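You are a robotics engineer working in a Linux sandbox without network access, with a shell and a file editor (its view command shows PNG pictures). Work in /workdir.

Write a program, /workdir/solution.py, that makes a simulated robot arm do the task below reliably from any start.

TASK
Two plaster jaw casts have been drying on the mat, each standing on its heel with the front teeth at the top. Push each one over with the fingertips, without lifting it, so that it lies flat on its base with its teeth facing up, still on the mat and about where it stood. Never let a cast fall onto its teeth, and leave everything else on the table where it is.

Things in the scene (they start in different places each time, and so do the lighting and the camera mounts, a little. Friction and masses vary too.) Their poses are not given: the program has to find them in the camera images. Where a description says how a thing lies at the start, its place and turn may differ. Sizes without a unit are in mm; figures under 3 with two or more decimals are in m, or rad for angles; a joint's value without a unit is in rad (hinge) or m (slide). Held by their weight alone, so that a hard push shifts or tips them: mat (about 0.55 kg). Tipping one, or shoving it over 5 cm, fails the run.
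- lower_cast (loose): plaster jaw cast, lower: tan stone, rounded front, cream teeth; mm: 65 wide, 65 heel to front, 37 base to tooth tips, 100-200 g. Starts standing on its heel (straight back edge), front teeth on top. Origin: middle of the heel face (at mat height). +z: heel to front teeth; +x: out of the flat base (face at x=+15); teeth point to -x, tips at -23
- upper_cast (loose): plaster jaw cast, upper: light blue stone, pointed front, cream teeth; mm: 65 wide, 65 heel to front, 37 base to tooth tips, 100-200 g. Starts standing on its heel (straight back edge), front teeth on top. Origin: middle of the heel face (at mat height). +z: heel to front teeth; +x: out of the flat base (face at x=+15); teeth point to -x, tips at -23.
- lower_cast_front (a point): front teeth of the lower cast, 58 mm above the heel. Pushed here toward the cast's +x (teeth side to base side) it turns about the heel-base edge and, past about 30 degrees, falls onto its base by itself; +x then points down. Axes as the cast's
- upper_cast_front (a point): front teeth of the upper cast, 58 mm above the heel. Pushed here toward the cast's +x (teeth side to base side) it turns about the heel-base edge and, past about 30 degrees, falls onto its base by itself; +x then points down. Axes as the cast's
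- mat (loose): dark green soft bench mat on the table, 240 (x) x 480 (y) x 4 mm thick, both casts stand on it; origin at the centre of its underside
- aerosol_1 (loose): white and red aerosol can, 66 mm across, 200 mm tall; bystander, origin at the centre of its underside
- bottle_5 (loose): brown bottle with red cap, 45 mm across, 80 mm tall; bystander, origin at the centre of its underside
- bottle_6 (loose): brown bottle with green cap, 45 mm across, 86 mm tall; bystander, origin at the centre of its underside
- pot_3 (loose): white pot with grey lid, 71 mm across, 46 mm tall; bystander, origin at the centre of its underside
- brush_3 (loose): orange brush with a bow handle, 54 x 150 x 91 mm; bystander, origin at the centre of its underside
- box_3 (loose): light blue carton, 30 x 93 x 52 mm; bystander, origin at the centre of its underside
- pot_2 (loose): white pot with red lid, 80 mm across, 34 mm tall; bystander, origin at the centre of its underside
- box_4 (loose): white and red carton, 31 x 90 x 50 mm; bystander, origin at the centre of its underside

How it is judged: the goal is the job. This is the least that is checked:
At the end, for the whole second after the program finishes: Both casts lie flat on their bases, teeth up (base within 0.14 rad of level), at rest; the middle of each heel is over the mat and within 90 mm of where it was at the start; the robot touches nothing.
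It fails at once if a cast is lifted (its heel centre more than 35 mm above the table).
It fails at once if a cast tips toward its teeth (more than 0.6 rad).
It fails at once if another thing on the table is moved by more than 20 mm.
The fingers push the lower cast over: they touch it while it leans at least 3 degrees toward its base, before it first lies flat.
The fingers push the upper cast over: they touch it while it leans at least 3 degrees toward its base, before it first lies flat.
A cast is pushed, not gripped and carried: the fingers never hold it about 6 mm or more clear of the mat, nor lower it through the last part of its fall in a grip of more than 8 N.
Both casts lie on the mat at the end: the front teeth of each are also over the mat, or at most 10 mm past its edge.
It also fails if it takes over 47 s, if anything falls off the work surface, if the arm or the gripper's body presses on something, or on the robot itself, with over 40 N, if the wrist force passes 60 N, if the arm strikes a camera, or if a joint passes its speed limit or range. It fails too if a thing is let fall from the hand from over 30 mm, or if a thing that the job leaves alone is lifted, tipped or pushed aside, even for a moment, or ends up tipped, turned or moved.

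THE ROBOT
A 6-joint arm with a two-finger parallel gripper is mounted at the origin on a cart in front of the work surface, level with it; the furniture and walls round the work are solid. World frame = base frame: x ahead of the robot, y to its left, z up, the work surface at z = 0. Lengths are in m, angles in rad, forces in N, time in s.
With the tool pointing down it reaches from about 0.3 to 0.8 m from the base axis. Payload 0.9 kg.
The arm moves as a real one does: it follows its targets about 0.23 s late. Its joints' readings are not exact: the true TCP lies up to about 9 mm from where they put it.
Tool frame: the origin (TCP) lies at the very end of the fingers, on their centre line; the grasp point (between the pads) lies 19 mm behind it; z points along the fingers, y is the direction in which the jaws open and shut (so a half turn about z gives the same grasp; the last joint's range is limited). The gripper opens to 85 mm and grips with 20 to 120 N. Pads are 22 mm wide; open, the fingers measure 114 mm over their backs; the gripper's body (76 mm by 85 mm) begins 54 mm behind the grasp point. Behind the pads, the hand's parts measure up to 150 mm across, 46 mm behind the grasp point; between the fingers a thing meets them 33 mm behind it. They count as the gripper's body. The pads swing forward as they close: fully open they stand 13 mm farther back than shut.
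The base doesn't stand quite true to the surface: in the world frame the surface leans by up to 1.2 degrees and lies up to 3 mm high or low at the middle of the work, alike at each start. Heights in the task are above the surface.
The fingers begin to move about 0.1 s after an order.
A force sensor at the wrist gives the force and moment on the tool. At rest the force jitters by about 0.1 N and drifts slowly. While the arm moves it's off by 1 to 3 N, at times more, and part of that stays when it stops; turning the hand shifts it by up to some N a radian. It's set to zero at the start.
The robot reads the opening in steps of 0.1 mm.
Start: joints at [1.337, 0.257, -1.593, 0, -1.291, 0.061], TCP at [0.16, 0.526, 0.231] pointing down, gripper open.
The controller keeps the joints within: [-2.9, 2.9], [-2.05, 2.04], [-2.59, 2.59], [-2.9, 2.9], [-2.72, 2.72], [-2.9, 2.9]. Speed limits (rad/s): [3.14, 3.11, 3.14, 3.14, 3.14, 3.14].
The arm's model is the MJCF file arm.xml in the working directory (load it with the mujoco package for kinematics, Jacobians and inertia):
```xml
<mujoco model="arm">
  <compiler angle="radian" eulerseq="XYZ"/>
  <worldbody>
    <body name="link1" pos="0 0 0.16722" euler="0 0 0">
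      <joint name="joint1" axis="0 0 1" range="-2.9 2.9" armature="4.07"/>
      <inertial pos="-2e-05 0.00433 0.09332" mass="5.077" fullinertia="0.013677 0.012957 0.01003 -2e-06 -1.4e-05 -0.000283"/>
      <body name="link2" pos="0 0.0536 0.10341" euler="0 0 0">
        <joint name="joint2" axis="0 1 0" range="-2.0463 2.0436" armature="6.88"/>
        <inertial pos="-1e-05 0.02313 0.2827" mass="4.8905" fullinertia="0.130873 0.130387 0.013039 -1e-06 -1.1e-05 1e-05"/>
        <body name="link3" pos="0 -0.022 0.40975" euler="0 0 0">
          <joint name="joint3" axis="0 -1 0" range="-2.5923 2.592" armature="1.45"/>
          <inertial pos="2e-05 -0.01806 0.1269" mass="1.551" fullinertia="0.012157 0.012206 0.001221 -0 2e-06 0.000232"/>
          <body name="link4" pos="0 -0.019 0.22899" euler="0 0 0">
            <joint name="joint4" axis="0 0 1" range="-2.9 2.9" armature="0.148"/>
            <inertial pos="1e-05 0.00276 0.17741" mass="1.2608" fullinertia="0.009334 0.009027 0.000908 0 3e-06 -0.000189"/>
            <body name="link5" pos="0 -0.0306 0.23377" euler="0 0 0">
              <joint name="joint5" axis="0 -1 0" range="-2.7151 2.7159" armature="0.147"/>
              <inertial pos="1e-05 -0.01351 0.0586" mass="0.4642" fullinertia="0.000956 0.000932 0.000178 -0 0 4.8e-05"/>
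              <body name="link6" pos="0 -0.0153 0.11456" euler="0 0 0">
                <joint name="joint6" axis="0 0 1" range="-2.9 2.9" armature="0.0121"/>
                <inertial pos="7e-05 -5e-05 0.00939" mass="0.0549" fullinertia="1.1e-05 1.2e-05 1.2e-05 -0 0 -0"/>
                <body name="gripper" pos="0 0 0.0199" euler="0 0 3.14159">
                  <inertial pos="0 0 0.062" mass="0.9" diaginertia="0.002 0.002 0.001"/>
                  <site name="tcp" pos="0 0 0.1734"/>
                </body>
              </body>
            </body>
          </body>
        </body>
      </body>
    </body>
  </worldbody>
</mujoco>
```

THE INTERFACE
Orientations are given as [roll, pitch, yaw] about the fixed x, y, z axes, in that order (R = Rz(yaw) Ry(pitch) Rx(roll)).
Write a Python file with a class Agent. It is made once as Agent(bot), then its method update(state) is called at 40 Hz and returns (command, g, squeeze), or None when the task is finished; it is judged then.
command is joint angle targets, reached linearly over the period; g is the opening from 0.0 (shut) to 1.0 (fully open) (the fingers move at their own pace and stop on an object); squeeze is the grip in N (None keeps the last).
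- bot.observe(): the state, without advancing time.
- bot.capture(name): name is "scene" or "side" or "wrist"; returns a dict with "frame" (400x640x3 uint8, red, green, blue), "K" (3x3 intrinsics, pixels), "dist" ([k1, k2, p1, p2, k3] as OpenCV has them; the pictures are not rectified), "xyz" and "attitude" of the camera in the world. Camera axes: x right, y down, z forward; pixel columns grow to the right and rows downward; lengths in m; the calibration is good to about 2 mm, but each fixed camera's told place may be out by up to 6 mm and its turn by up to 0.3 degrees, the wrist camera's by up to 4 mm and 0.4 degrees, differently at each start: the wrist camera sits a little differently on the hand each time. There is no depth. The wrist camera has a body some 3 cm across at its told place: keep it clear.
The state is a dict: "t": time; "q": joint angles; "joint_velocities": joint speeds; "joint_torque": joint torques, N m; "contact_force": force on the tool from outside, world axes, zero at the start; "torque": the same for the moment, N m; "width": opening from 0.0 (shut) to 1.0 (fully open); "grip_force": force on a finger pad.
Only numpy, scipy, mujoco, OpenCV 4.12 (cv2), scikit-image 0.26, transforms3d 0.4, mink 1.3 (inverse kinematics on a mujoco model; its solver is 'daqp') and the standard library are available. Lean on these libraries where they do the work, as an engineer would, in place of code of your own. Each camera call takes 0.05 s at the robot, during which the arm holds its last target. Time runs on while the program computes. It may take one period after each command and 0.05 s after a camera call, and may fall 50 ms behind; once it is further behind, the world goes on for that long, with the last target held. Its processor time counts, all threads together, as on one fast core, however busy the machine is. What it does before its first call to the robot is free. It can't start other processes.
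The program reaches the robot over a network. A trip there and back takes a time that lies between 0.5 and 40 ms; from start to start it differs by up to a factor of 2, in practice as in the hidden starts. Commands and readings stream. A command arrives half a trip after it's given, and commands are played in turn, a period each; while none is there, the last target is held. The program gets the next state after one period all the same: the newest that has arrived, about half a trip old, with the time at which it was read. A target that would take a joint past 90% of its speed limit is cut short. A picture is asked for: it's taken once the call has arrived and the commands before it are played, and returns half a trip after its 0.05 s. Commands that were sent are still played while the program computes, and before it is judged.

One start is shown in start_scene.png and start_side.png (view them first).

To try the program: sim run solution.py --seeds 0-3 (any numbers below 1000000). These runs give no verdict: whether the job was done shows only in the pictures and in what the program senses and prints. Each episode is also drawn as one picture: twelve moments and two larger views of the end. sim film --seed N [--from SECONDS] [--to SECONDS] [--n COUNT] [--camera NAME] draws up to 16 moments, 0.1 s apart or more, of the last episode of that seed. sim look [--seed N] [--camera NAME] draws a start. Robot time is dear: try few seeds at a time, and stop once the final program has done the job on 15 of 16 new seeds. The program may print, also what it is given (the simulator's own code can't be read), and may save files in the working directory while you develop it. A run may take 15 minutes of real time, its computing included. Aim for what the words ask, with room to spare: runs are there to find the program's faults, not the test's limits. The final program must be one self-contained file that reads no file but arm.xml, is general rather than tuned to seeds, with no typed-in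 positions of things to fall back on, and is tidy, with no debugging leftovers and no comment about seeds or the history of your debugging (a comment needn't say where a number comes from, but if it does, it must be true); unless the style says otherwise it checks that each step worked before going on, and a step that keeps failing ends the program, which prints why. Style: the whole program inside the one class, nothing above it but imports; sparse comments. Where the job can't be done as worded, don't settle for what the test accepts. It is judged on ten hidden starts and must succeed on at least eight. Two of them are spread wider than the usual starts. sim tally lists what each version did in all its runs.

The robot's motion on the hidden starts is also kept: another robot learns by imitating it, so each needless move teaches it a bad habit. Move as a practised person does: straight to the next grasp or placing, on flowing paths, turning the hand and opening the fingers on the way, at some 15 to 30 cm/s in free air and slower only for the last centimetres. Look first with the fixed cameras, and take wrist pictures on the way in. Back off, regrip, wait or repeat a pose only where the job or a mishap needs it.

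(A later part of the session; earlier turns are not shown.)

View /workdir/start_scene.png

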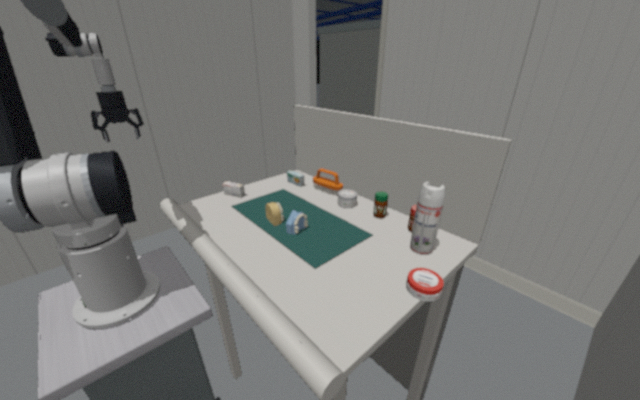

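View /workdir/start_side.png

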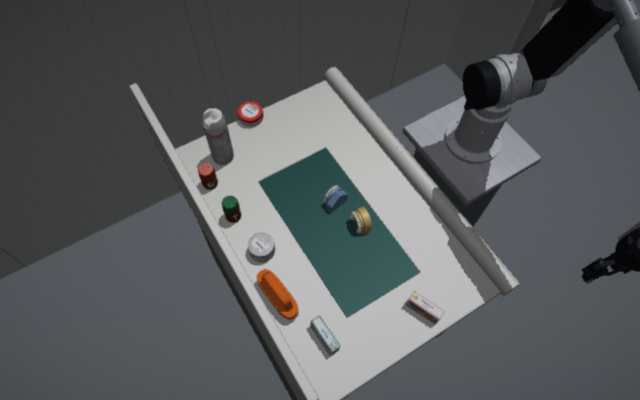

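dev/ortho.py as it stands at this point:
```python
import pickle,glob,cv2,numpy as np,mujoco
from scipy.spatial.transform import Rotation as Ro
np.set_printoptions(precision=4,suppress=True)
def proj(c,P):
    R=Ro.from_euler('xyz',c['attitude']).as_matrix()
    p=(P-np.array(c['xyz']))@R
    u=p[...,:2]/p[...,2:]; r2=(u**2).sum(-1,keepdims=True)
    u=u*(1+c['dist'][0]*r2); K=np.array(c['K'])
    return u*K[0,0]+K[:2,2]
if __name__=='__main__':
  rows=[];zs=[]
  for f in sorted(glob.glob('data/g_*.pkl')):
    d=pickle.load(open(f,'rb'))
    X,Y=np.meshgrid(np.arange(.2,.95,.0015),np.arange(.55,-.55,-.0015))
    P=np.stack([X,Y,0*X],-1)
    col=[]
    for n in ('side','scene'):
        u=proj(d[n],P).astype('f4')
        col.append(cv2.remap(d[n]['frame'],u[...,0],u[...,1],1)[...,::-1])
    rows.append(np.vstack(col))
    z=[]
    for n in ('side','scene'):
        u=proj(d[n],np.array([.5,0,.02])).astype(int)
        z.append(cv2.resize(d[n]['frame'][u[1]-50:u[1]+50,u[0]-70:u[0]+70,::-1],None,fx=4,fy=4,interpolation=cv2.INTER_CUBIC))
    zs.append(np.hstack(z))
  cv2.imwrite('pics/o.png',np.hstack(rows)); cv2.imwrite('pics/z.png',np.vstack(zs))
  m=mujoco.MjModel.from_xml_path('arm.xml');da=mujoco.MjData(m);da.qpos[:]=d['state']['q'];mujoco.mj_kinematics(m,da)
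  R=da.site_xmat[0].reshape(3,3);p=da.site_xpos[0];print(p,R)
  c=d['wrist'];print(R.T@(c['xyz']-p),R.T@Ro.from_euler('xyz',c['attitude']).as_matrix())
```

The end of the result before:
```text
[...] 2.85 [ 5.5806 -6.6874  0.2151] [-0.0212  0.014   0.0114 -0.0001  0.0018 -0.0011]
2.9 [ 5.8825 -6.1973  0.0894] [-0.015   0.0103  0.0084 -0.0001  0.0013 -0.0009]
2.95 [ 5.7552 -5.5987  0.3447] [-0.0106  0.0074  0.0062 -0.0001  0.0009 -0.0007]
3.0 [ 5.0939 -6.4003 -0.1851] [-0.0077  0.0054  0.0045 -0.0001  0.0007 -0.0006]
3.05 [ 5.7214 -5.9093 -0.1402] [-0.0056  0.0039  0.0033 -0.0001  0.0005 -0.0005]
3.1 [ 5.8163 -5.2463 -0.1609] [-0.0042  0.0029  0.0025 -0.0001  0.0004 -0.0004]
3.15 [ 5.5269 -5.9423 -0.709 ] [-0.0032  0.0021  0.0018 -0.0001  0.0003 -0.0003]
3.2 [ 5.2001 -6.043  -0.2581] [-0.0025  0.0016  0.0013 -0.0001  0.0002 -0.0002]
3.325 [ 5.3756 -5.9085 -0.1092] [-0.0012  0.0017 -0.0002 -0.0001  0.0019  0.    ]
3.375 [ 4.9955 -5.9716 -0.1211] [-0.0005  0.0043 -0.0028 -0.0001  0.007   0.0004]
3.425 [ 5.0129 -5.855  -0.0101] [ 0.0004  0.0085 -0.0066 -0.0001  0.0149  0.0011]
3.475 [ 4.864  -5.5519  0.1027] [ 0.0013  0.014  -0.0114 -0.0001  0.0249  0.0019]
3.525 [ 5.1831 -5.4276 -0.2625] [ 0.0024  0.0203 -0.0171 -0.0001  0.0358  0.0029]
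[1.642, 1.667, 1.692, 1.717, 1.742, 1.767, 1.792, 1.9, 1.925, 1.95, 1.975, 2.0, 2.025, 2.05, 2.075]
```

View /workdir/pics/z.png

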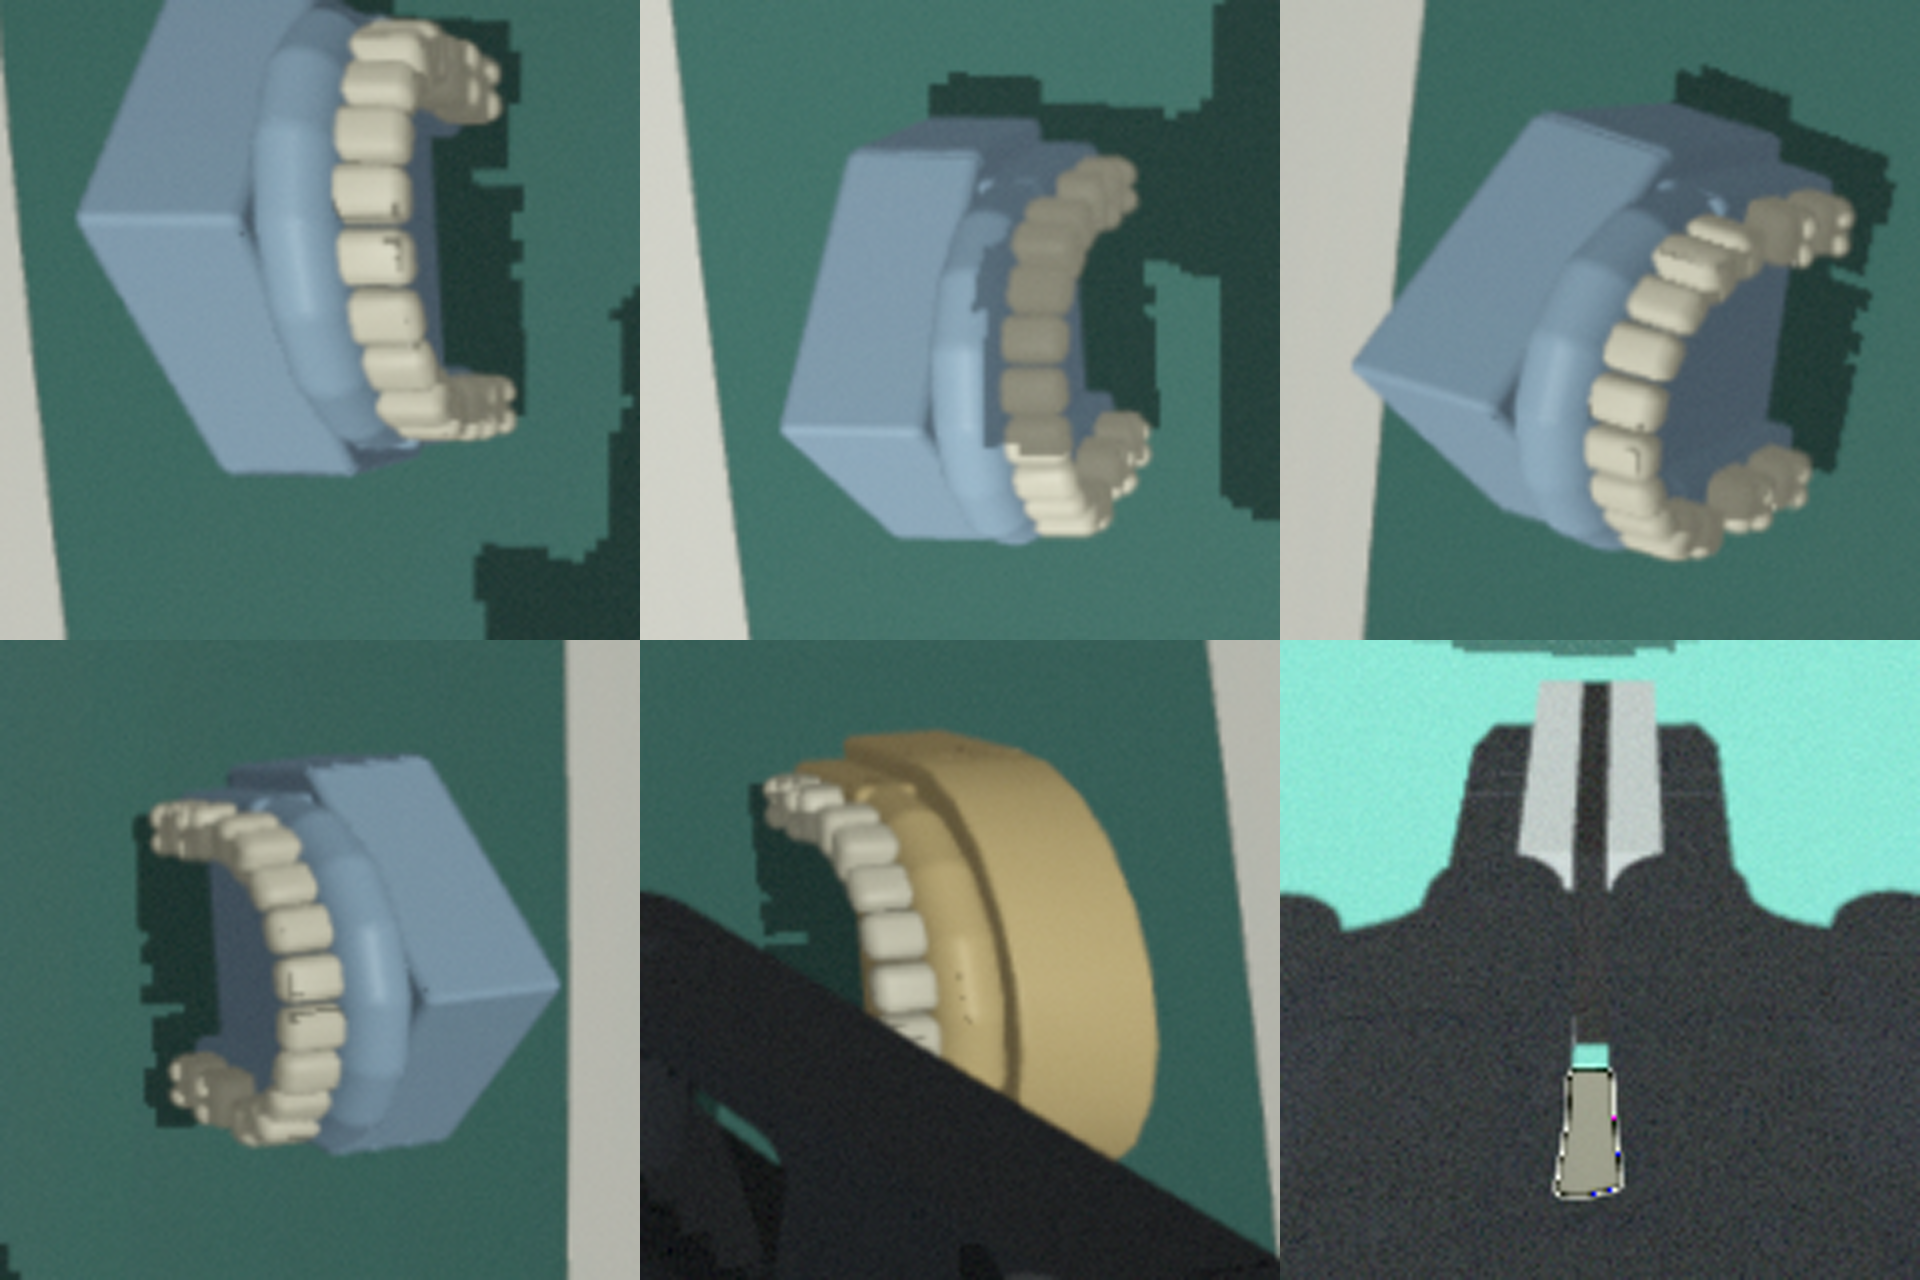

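```bash
cd /workdir; cat > dev/colors.py <<'E'
import pickle,cv2,numpy as np,glob
np.set_printoptions(precision=3,suppress=True)
p,l=pickle.load(open('data/survey.pkl','rb'))
W=[c for c in p if c['name']=='wrist']
def s(i,o,pts):
    for n,(x,y) in pts.items():
        v=W[i]['frame'][o[1]+y//4-1:o[1]+y//4+2,o[0]+x//4-1:o[0]+x//4+2].reshape(-1,3).mean(0);print(i,n,v,v/v[1])
s(9,(0,70),dict(blue=(240,260),bluedark=(470,350),tooth=(350,405),toothdark=(490,230),mat=(550,550),matsh=(560,320),table=(30,100)))
s(11,(385,240),dict(tan=(440,350),gum=(300,270),tand=(260,105),tooth=(255,295),mat=(300,40),table=(625,50)))
E
python dev/colors.py
cat > dev/unmix.py <<'E'
import cv2,numpy as np
def parts(im,stone):
    im=im.astype('f4')
    r,g,b=im[...,0],im[...,1],im[...,2]
    green=((r<.8*g)&(b<1.03*g)&(b>.7*g)&(g>15)).astype('u1')
    green=cv2.morphologyEx(green,cv2.MORPH_OPEN,np.ones((5,5)))
    n,lab,st,_=cv2.connectedComponentsWithStats(green)
    m=(lab==1+st[1:,4].argmax()).astype('u1')
    hull=np.zeros_like(m);cv2.fillConvexPoly(hull,cv2.convexHull(cv2.findNonZero(m)),1)
    ring=cv2.dilate(hull,np.ones((15,15)))-cv2.dilate(hull,np.ones((7,7)))
    w=np.median((im/(g[...,None]+1e-3))[ring>0],0)
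    mat=np.median(im[m>0],0)
    return im,hull,w,mat
if __name__=='__main__':
  for s in range(4,40):
    o=[]
    for c in('side','scene'):
        im,h,w,mat=parts(cv2.imread(f'looks/{c}_{s}.png')[...,::-1],0); o+= [w,mat,mat/mat[1]/w]
    print(s,*[np.round(a,2) for a in o])
E
python dev/unmix.py
```

```text
9 blue [115.    140.778 157.333] [0.817 1.    1.118]
9 bluedark [ 73.     89.333 101.333] [0.817 1.    1.134]
9 tooth [208.556 207.111 187.889] [1.007 1.    0.907]
9 toothdark [129.444 128.111 112.556] [1.01  1.    0.879]
9 mat [ 64.333 106.667  97.778] [0.603 1.    0.917]
9 matsh [33.556 58.778 53.778] [0.571 1.    0.915]
9 table [191.667 193.111 184.444] [0.993 1.    0.955]
11 tan [186.333 171.111 122.111] [1.089 1.    0.714]
11 gum [171.222 155.444 108.778] [1.102 1.    0.7  ]
11 tand [114.667 102.333  69.667] [1.121 1.    0.681]
11 tooth [191.222 189.778 170.222] [1.008 1.    0.897]
11 mat [55.778 95.889 88.111] [0.582 1.    0.919]
11 table [180.889 182.778 173.556] [0.99 1.   0.95]
4 [0.99 1.   1.  ] [46. 76. 70.] [0.61 1.   0.92] [1.   1.   0.96] [ 86. 121. 113.] [0.71 1.   0.97]
5 [0.99 1.   1.02] [52. 88. 79.] [0.59 1.   0.88] [1.   1.   0.97] [ 76. 122. 112.] [0.63 1.   0.95]
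6 [1.   1.   1.02] [39. 73. 70.] [0.53 1.   0.94] [1.02 1.   0.97] [ 82. 117. 110.] [0.69 1.   0.96]
7 [0.99 1.   0.97] [55. 89. 83.] [0.63 1.   0.96] [1.02 1.   0.96] [ 86. 123. 114.] [0.69 1.   0.96]
8 [0.97 1.   0.99] [61. 93. 82.] [0.68 1.   0.89] [1.02 1.   0.94] [ 89. 121. 109.] [0.72 1.   0.96]
9 [0.99 1.   0.98] [56. 87. 82.] [0.65 1.   0.96] [1.01 1.   0.97] [ 70. 115. 108.] [0.6  1.   0.97]
10 [1.02 1.   0.92] [66. 89. 80.] [0.72 1.   0.98] [1.03 1.   0.94] [ 81. 107.  98.] [0.74 1.   0.97]
11 [1.01 1.   0.95] [47. 71. 66.] [0.65 1.   0.98] [1.02 1.   0.96] [ 67. 100.  93.] [0.66 1.   0.97]
12 [1.   1.   0.96] [46. 82. 76.] [0.56 1.   0.96] [1.   1.   0.97] [ 66. 109. 102.] [0.6  1.   0.97]
13 [1.   1.   0.96] [46. 79. 74.] [0.58 1.   0.97] [1.01 1.   0.97] [ 62. 102.  96.] [0.6  1.   0.97]
14 [1.03 1.   0.94] [48. 77. 70.] [0.61 1.   0.97] [1.01 1.   0.96] [ 80. 106.  99.] [0.75 1.   0.98]
15 [0.99 1.   0.99] [47. 82. 75.] [0.58 1.   0.92] [1.   1.   0.98] [ 68. 112. 104.] [0.6  1.   0.95]
16 [0.99 1.   0.99] [38. 71. 64.] [0.54 1.   0.91] [1.02 1.   0.96] [ 72. 116. 108.] [0.61 1.   0.97]
17 [1.07 1.   0.9 ] [33. 61. 52.] [0.51 1.   0.95] [1.04 1.   0.93] [ 69. 106.  96.] [0.62 1.   0.97]
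18 [1.03 1.   0.94] [39. 70. 64.] [0.54 1.   0.97] [1.03 1.   0.96] [ 89. 121. 112.] [0.71 1.   0.97]
19 [1.01 1.   0.95] [38. 67. 62.] [0.56 1.   0.98] [1.02 1.   0.95] [56. 92. 85.] [0.6  1.   0.97]
20 [1.01 1.   0.96] [47. 81. 75.] [0.57 1.   0.97] [1.01 1.   0.96] [53. 87. 82.] [0.6  1.   0.98]
21 [1.   1.   0.96] [44. 82. 76.] [0.54 1.   0.97] [1.01 1.   0.97] [ 72. 117. 110.] [0.61 1.   0.97]
22 [0.99 1.   1.01] [52. 79. 73.] [0.67 1.   0.92] [1.   1.   0.96] [ 88. 120. 111.] [0.73 1.   0.97]
23 [1.05 1.   0.89] [37. 64. 56.] [0.55 1.   0.98] [1.02 1.   0.94] [ 83. 115. 104.] [0.7  1.   0.96]
24 [0.99 1.   1.  ] [41. 79. 73.] [0.53 1.   0.92] [1. 1. 1.] [ 75. 124. 116.] [0.6  1.   0.94]
25 [1.03 1.   0.94] [29. 44. 40.] [0.64 1.   0.97] [1.02 1.   0.95] [44. 70. 64.] [0.61 1.   0.96]
26 [1.   1.   0.98] [49. 83. 78.] [0.59 1.   0.96] [1.   1.   0.97] [ 67. 110. 103.] [0.61 1.   0.96]
27 [1.   1.   0.96] [37. 71. 65.] [0.52 1.   0.96] [1.02 1.   0.96] [ 71. 112. 105.] [0.62 1.   0.97]
28 [0.98 1.   0.98] [37. 70. 67.] [0.54 1.   0.97] [1.   1.   0.97] [ 78. 109. 103.] [0.72 1.   0.98]
29 [1.02 1.   0.94] [50. 76. 69.] [0.65 1.   0.97] [1.02 1.   0.95] [ 63. 102.  94.] [0.6  1.   0.97]
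30 [0.99 1.   0.97] [39. 69. 66.] [0.57 1.   0.99] [1.01 1.   0.97] [58. 97. 92.] [0.59 1.   0.98]
31 [1.01 1.   0.94] [43. 79. 71.] [0.54 1.   0.96] [1.02 1.   0.95] [ 95. 126. 117.] [0.74 1.   0.97]
32 [0.99 1.   0.98] [50. 85. 80.] [0.6  1.   0.96] [1.   1.   0.99] [ 72. 121. 115.] [0.59 1.   0.96]
33 [0.99 1.   0.98] [49. 79. 75.] [0.62 1.   0.97] [1.   1.   0.98] [ 73. 102.  97.] [0.72 1.   0.97]
34 [0.99 1.   0.94] [46. 70. 64.] [0.67 1.   0.97] [0.91 1.   0.94] [ 96. 124. 114.] [0.85 1.   0.98]
35 [1.03 1.   0.94] [41. 73. 66.] [0.55 1.   0.97] [1.03 1.   0.94] [59. 98. 89.] [0.59 1.   0.96]
36 [0.98 1.   0.98] [41. 70. 64.] [0.6  1.   0.93] [1.02 1.   0.95] [ 72. 115. 105.] [0.61 1.   0.96]
37 [1.01 1.   0.98] [48. 75. 70.] [0.64 1.   0.95] [1.01 1.   0.97] [ 96. 128. 120.] [0.74 1.   0.97]
38 [1.01 1.   1.  ] [47. 84. 77.] [0.56 1.   0.92] [1.   1.   0.97] [ 73. 119. 111.] [0.61 1.   0.96]
39 [0.98 1.   1.  ] [54. 81. 75.] [0.68 1.   0.93] [1.02 1.   0.96] [ 84. 113. 105.] [0.73 1.   0.97]
```

```bash
cd /workdir; cat > dev/unmix2.py <<'E'
import cv2,numpy as np,sys,pickle
sys.path.insert(0,'dev')
from unmix import parts
ST={'u':[.80,1,1.22],'l':[1.13,1,.70]}
def frac(im,w,mat,k):
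    B=np.array([np.array(ST[k])*w*1.0,np.array([1.01,1,.97])*w*1.2,mat/mat[1]*.6]).T
    c=np.clip(im@np.linalg.inv(B).T,0,None); return c/(c.sum(-1,keepdims=True)+1e-3)
rows=[]
for s in (4,8,10,17,23,25,31,33):
    o=[]
    for c in('side','scene'):
        raw=cv2.imread(f'looks/{c}_{s}.png');im,h,w,mat=parts(raw[...,::-1],0)
        x,y,ww,hh=cv2.boundingRect(h); cx,cy=x+ww//2,y+hh//2
        sl=np.s_[cy-70:cy+60,cx-80:cx+80]
        o+=[raw[sl]]+[(frac(im,w,mat,k)*255).astype('u1')[sl] for k in 'ul']
        n=im/w/(im[...,1:2]+1); 
        print(s,c,np.median(n[(h>0)&(n[...,2]>1.1)],0).round(2),np.median(n[(h>0)&(n[...,2]<.8)&(n[...,0]>1)],0).round(2))
    rows.append(np.hstack(o))
cv2.imwrite('pics/z.png',cv2.resize(np.vstack(rows),None,fx=2,fy=2,interpolation=cv2.INTER_NEAREST))
E
python dev/unmix2.py
```

View /workdir/pics/z.png

```text
4 side [0.79 0.99 1.15] [1.12 0.99 0.66]
4 scene [0.86 0.99 1.12] [1.1  0.99 0.77]
8 side [0.85 0.99 1.11] [1.14 0.99 0.66]
8 scene [0.87 0.99 1.13] [1.12 0.99 0.77]
10 side [0.85 0.99 1.15] [1.12 0.99 0.74]
10 scene [0.85 0.99 1.14] [1.09 0.99 0.77]
17 side [0.76 0.99 1.24] [1.15 0.99 0.67]
17 scene [0.83 0.99 1.16] [1.12 0.99 0.73]
23 side [0.76 0.99 1.24] [1.15 0.99 0.67]
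23 scene [0.84 0.99 1.14] [1.1  0.99 0.76]
25 side [0.77 0.98 1.22] [1.13 0.99 0.69]
25 scene [0.82 0.99 1.16] [1.11 0.99 0.72]
31 side [0.77 0.99 1.23] [1.15 0.99 0.67]
31 scene [0.87 0.99 1.12] [1.09 0.99 0.78]
33 side [0.76 0.99 1.21] [1.08 0.99 0.74]
33 scene [0.84 0.99 1.13] [1.07 0.99 0.79]
```

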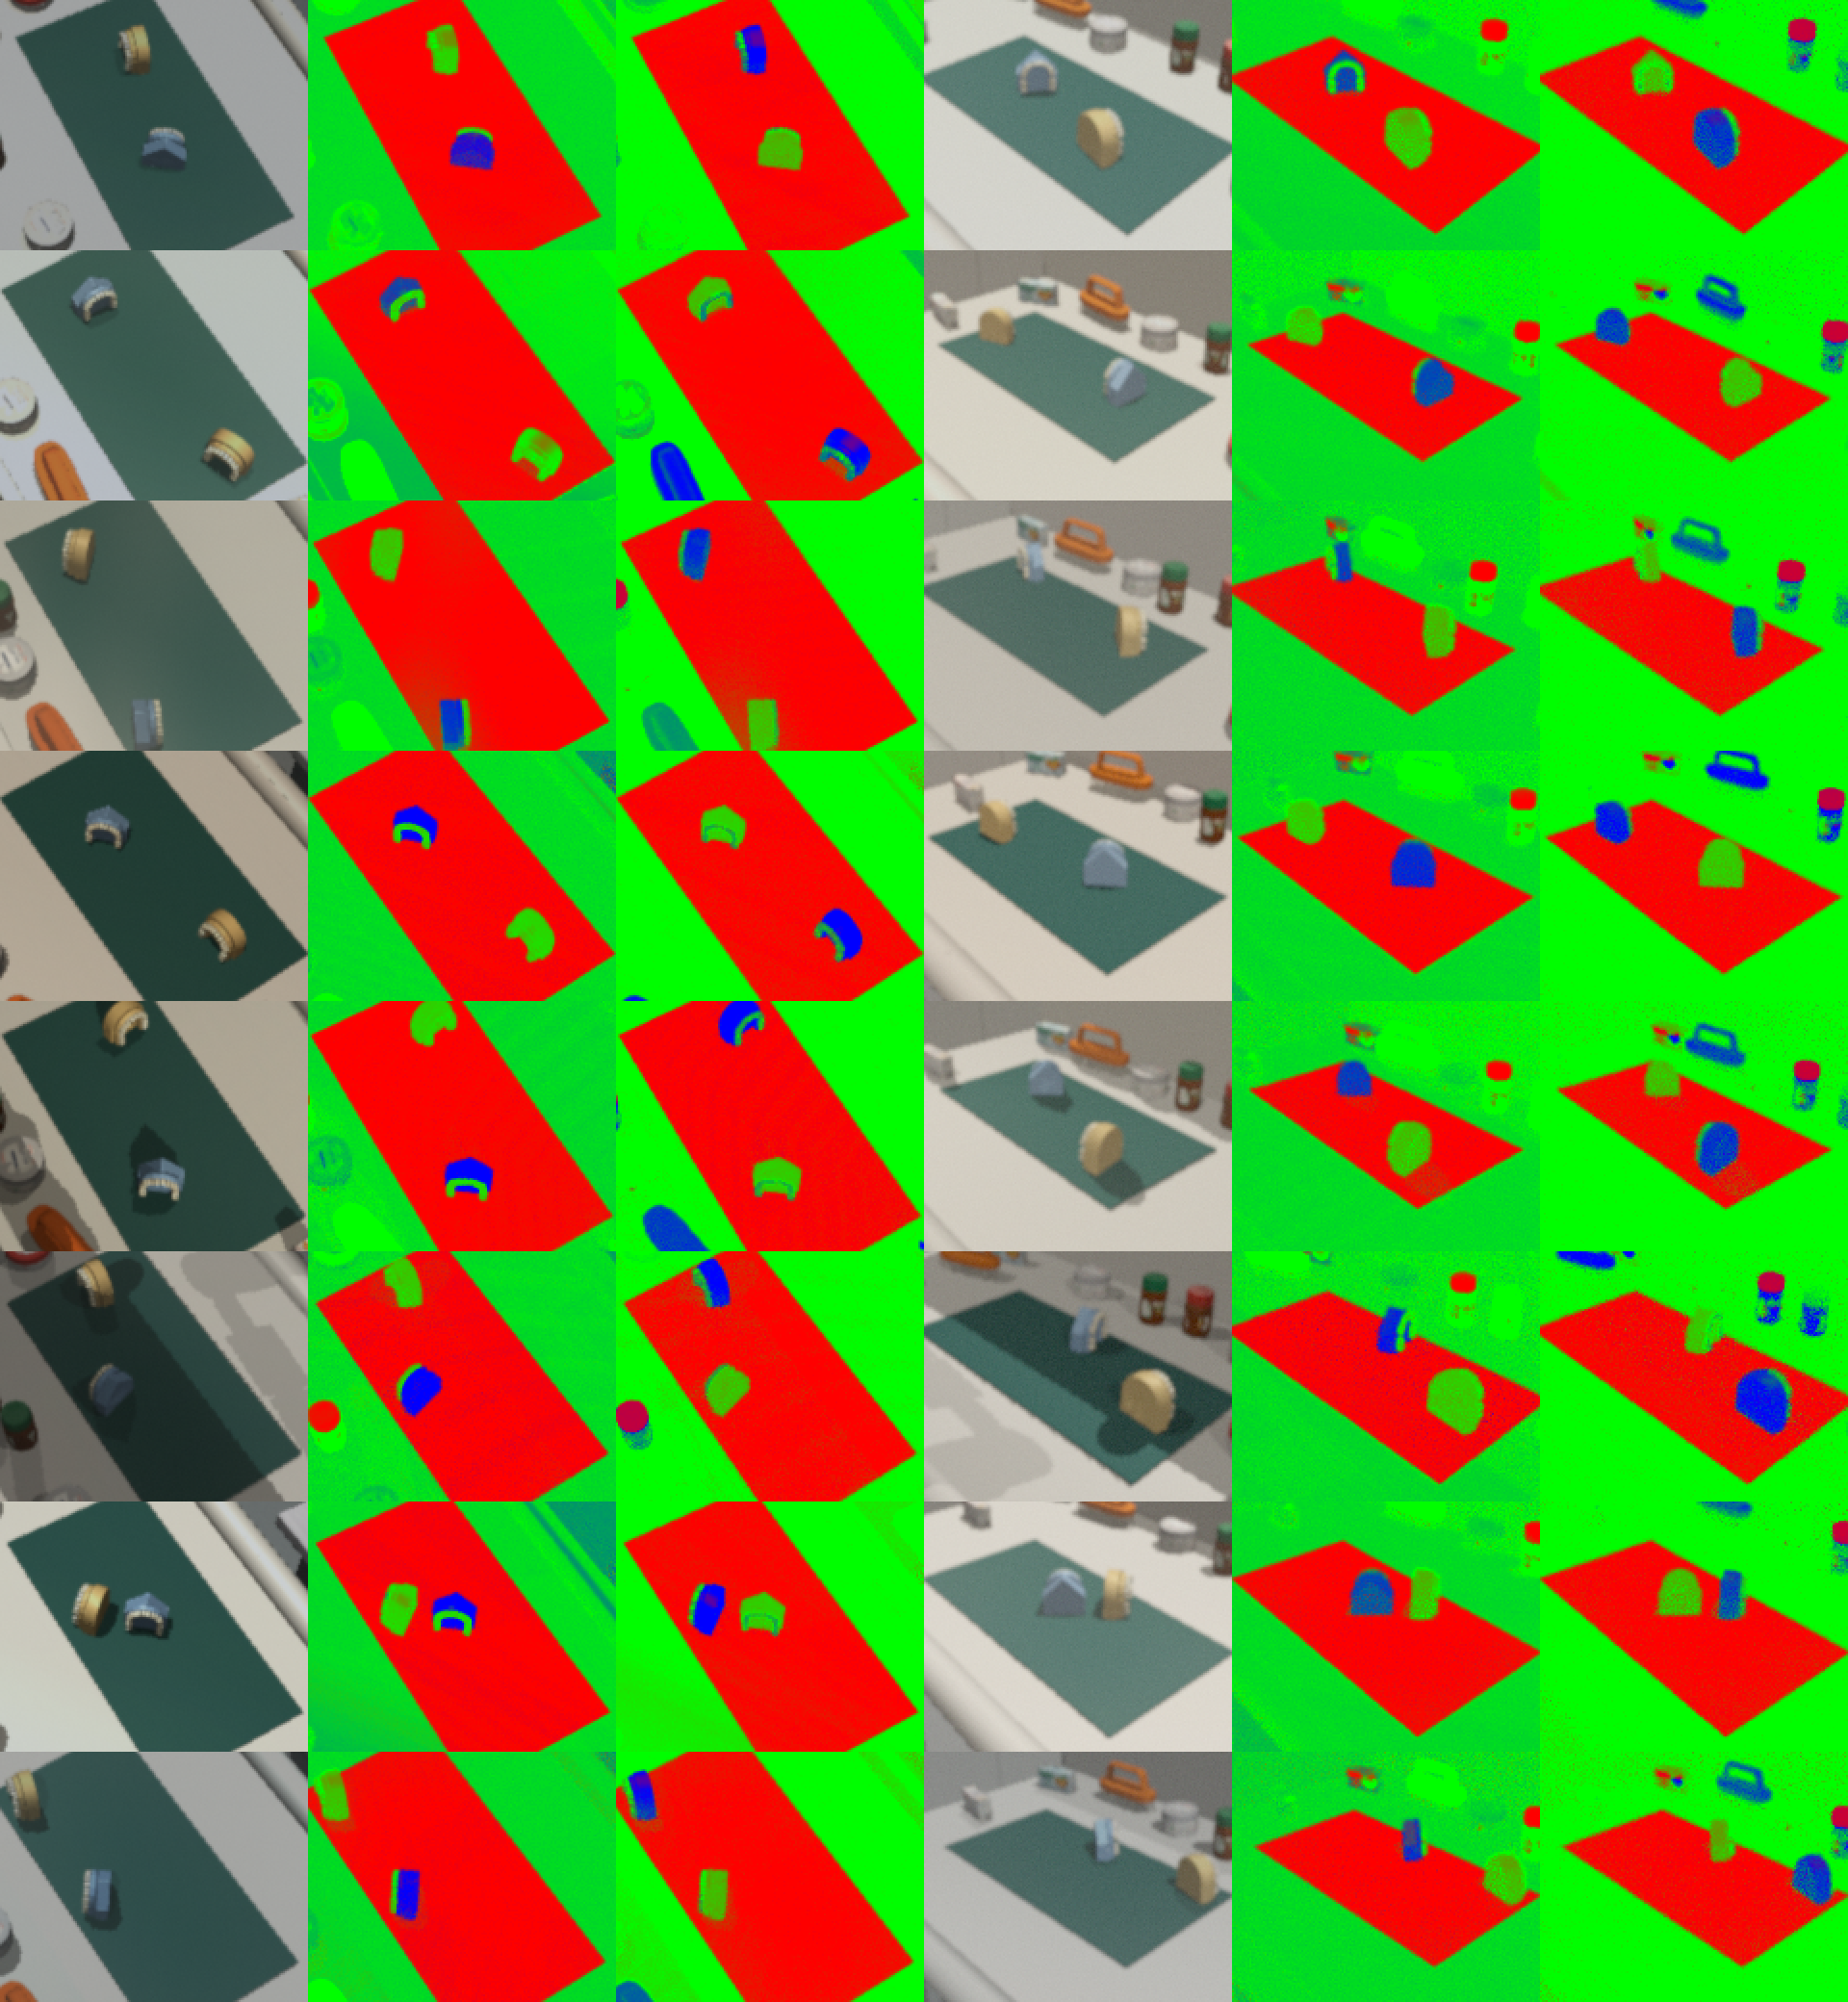

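```bash
cd /workdir; cat > dev/shape.py <<'E'
import pickle,cv2,numpy as np,sys
from scipy.spatial.transform import Rotation as Ro
from scipy.optimize import least_squares
np.set_printoptions(precision=1,suppress=True,linewidth=160)
sys.path.insert(0,'dev')
from ortho import proj
ST={'upper':[.80,1,1.2],'lower':[1.13,1,.71]}
def prism(o,a,b): return np.array([[x,y,z] for x in (a,b) for y,z in o])*1e-3
def arch(w,zc,top,z0,h0,h1,a,b):
    t=np.linspace(0,np.pi,9)
    c=np.r_[[[w,z0]],np.c_[w*np.cos(t),zc+(top-zc)*np.sin(t)],[[-w,z0]]]
    t=np.r_[0,t,np.pi]; n=np.c_[np.cos(t),np.sin(t)]*(h0+(h1-h0)*np.sin(t)**2)[:,None]
    return [prism([c[i]-n[i],c[i]+n[i],c[i+1]-n[i+1],c[i+1]+n[i+1]],a,b) for i in range(10)]
def model(k,s):
    xb,w0,z1,w2,z2,xg,gw,gzc,gtop,gh,tw,tzc,ttop,tz0,th0,th1=s
    if k=='upper': half=[(w0,0),(32.5,z1),(w2,z2),(0,65)]
    else: half=[(w0,0),(32.5,z1)]+[(w2*np.cos(t),z2+(65-z2)*np.sin(t)) for t in np.linspace(0,np.pi/2,6)]
    o=half+[(-y,z) for y,z in half]
    return [prism(o,xb,15)]+arch(gw,gzc,gtop,0,gh,gh,xg,xb),arch(tw,tzc,ttop,tz0,th0,th1,-22.5,xg),xg*1e-3
S0={'upper':[-3,30,10,31,44,-13,25,30,57,6,25,30,57,5,4.5,3],'lower':[-3,30,10,32,35,-13,25,30,57,6,25,30,57,5,4.5,3]}
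def place(p):
    R=Ro.from_euler('z',p[3]).as_matrix(); t=np.array(p[:3])
    if len(p)>4: t=t+R@[.015,0,.015]; R=R@Ro.from_euler('y',np.pi/2).as_matrix()
    return R,t
class V:
    def __init__(s,c,k,p,N=96):
        s.c=c;s.N=N; R,t=place(p); ce=t+R@[-.004,0,.035]; u=proj(c,ce)
        z=(ce-c['xyz'])@Ro.from_euler('xyz',c['attitude']).as_matrix()[:,2]
        s.sc=c['K'][0][0]*.14/z/N; s.o=u-s.sc*(N-1)/2
        M=np.c_[np.eye(2)*s.sc,s.o]; f=c['frame'].astype('f4')
        wp=lambda a:cv2.warpAffine(a,M,(N,N),flags=cv2.INTER_LINEAR|cv2.WARP_INVERSE_MAP)
        s.im=im=wp(f); w=np.array([1,1,.96])
        B=np.array([np.array(ST[k])*w,np.array([1.01,1,.97])*w*1.2,np.array([.6,1,.92])*.6]).T
        a=np.clip(im@np.linalg.inv(B).T,0,None); a/=a.sum(-1,keepdims=True)+1e-3
        a=np.clip((a-.5)*2+.5,0,1)
        r,g,b=f.transpose(2,0,1); gr=cv2.morphologyEx(((r<.75*g)&(b<1.03*g)&(g>35)).astype('u1'),cv2.MORPH_OPEN,np.ones((5,5)))
        h=np.zeros_like(gr);cv2.fillConvexPoly(h,cv2.convexHull(cv2.findNonZero(gr)),1);h=cv2.erode(h,np.ones((5,5)))
        ok=1-cv2.dilate(cv2.morphologyEx((g<40).astype('u1'),cv2.MORPH_OPEN,np.ones((5,5))),np.ones((7,7)))
        ok[240:,280:340]=0
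        s.obs=np.dstack([a[...,0],1-a[...,2]]); s.w=np.dstack([wp(ok.astype('f4')),wp((ok*h).astype('f4'))])
    def draw(s,m,p):
        R,t=place(p); L=np.zeros((s.N*4,s.N*4,3),'u1'); lay=[(m[1],(0,255,0)),(m[0],(255,255,0))]
        if ((s.c['xyz']-t)@R)[0]<m[2]: lay=lay[::-1]
        for ps,col in lay:
            U=proj(s.c,np.vstack(ps)@R.T+t);U=((((U-s.o)/s.sc+.5)*4-.5)*16).round().astype('i4');i=0
            for P in ps: cv2.fillConvexPoly(L,cv2.convexHull(U[i:i+len(P)]),col,8,4);i+=len(P)
        return cv2.resize(L,(s.N,s.N),interpolation=cv2.INTER_AREA)[...,:2]/255
    def res(s,m,p,b=1): return cv2.GaussianBlur((s.draw(m,p)-s.obs)*s.w,(0,0),b).ravel()
def gn(f,x,h,n=12,lam=.02):
    x=np.array(x,float);r=f(x)
    for _ in range(n):
        J=np.array([(f(x+d)-f(x-d))/2 for d in np.diag(h)]).T
        x2=x-np.linalg.solve(J.T@J+lam*np.eye(len(x)),J.T@r)*h; r2=f(x2)
        if r2@r2<r@r: x,r=x2,r2
        else: lam*=10
    return x,r@r
def calibrate(k,items,s0):
    m=model(k,s0);vs=[];ps=[]
    for c,p in items:
        ex=list(p[4:]);p=p[:4]
        v=V(c,k,list(p)+ex)
        for b in (5,1.5): p,e=gn(lambda x:v.res(m,list(x)+ex,b),p,np.array([.001,.001,.002,.03]),8)
        vs.append((V(c,k,list(p)+ex),ex));ps.append(p)
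    n=len(s0)
    def f(x):
        m=model(k,x[:n]);return np.concatenate([v.res(m,list(x[n+4*i:n+4*i+4])+ex) for i,(v,ex) in enumerate(vs)]+[(x[:n]-s0)*.15])
    x,e=gn(f,np.r_[s0,np.ravel(ps)],np.r_[[.7]*n,[.0007,.0007,.0015,.02]*len(vs)],10)
    print(k,x[:n].round(1).tolist(),e);print(x[n:].reshape(-1,4)*[1e3,1e3,1e3,57.3])
    m=model(k,x[:n]);o=[]
    for i,(v,ex) in enumerate(vs):
        d=v.draw(m,list(x[n+4*i:n+4*i+4])+ex);z=np.zeros((96,96,1))
        o.append(np.vstack([v.im[...,::-1],np.dstack([v.obs*v.w,z])*255,np.dstack([d,z])*255,128+np.dstack([(d-v.obs)*v.w,z])*127]))
    return np.hstack(o).astype('u1')
if __name__=='__main__':
    p,l=pickle.load(open('data/survey.pkl','rb'))
    W=[c for c in p if c['name']=='wrist']
    a=calibrate('upper',[(W[i],[.57,-.05,.004,0]) for i in (7,8,9,12)],S0['upper'])
    b=calibrate('lower',[(W[11],[.565,-.29,.004,0])],S0['lower'])
    cv2.imwrite('pics/z.png',cv2.resize(np.hstack([a,b]),None,fx=3,fy=3))
E
time python dev/shape.py
```

View /workdir/pics/z.png

```text
upper [-8.9, 32.5, 9.2, 32.6, 34.1, -14.7, 23.3, 31.5, 57.9, 4.7, 24.0, 35.2, 57.0, 6.9, 4.0, 2.0] 42.63677237074963
[[577.4524 -37.0967   0.9114   2.8537]
 [576.7119 -35.2202   1.6517   2.0178]
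 [577.6428 -35.486    2.5637   1.9794]
 [581.6934 -44.8083  -1.1599   3.2688]]
lower [-4.8, 32.7, 9.6, 32.7, 34.0, -14.9, 23.7, 30.0, 57.0, 4.7, 23.5, 31.8, 57.1, 5.3, 3.9, 1.5] 1005.7656550152067
[[ 571.201  -293.4051   -0.0845   -0.7948]]

real	0m6.595s
user	0m15.721s
sys	0m0.252s
```

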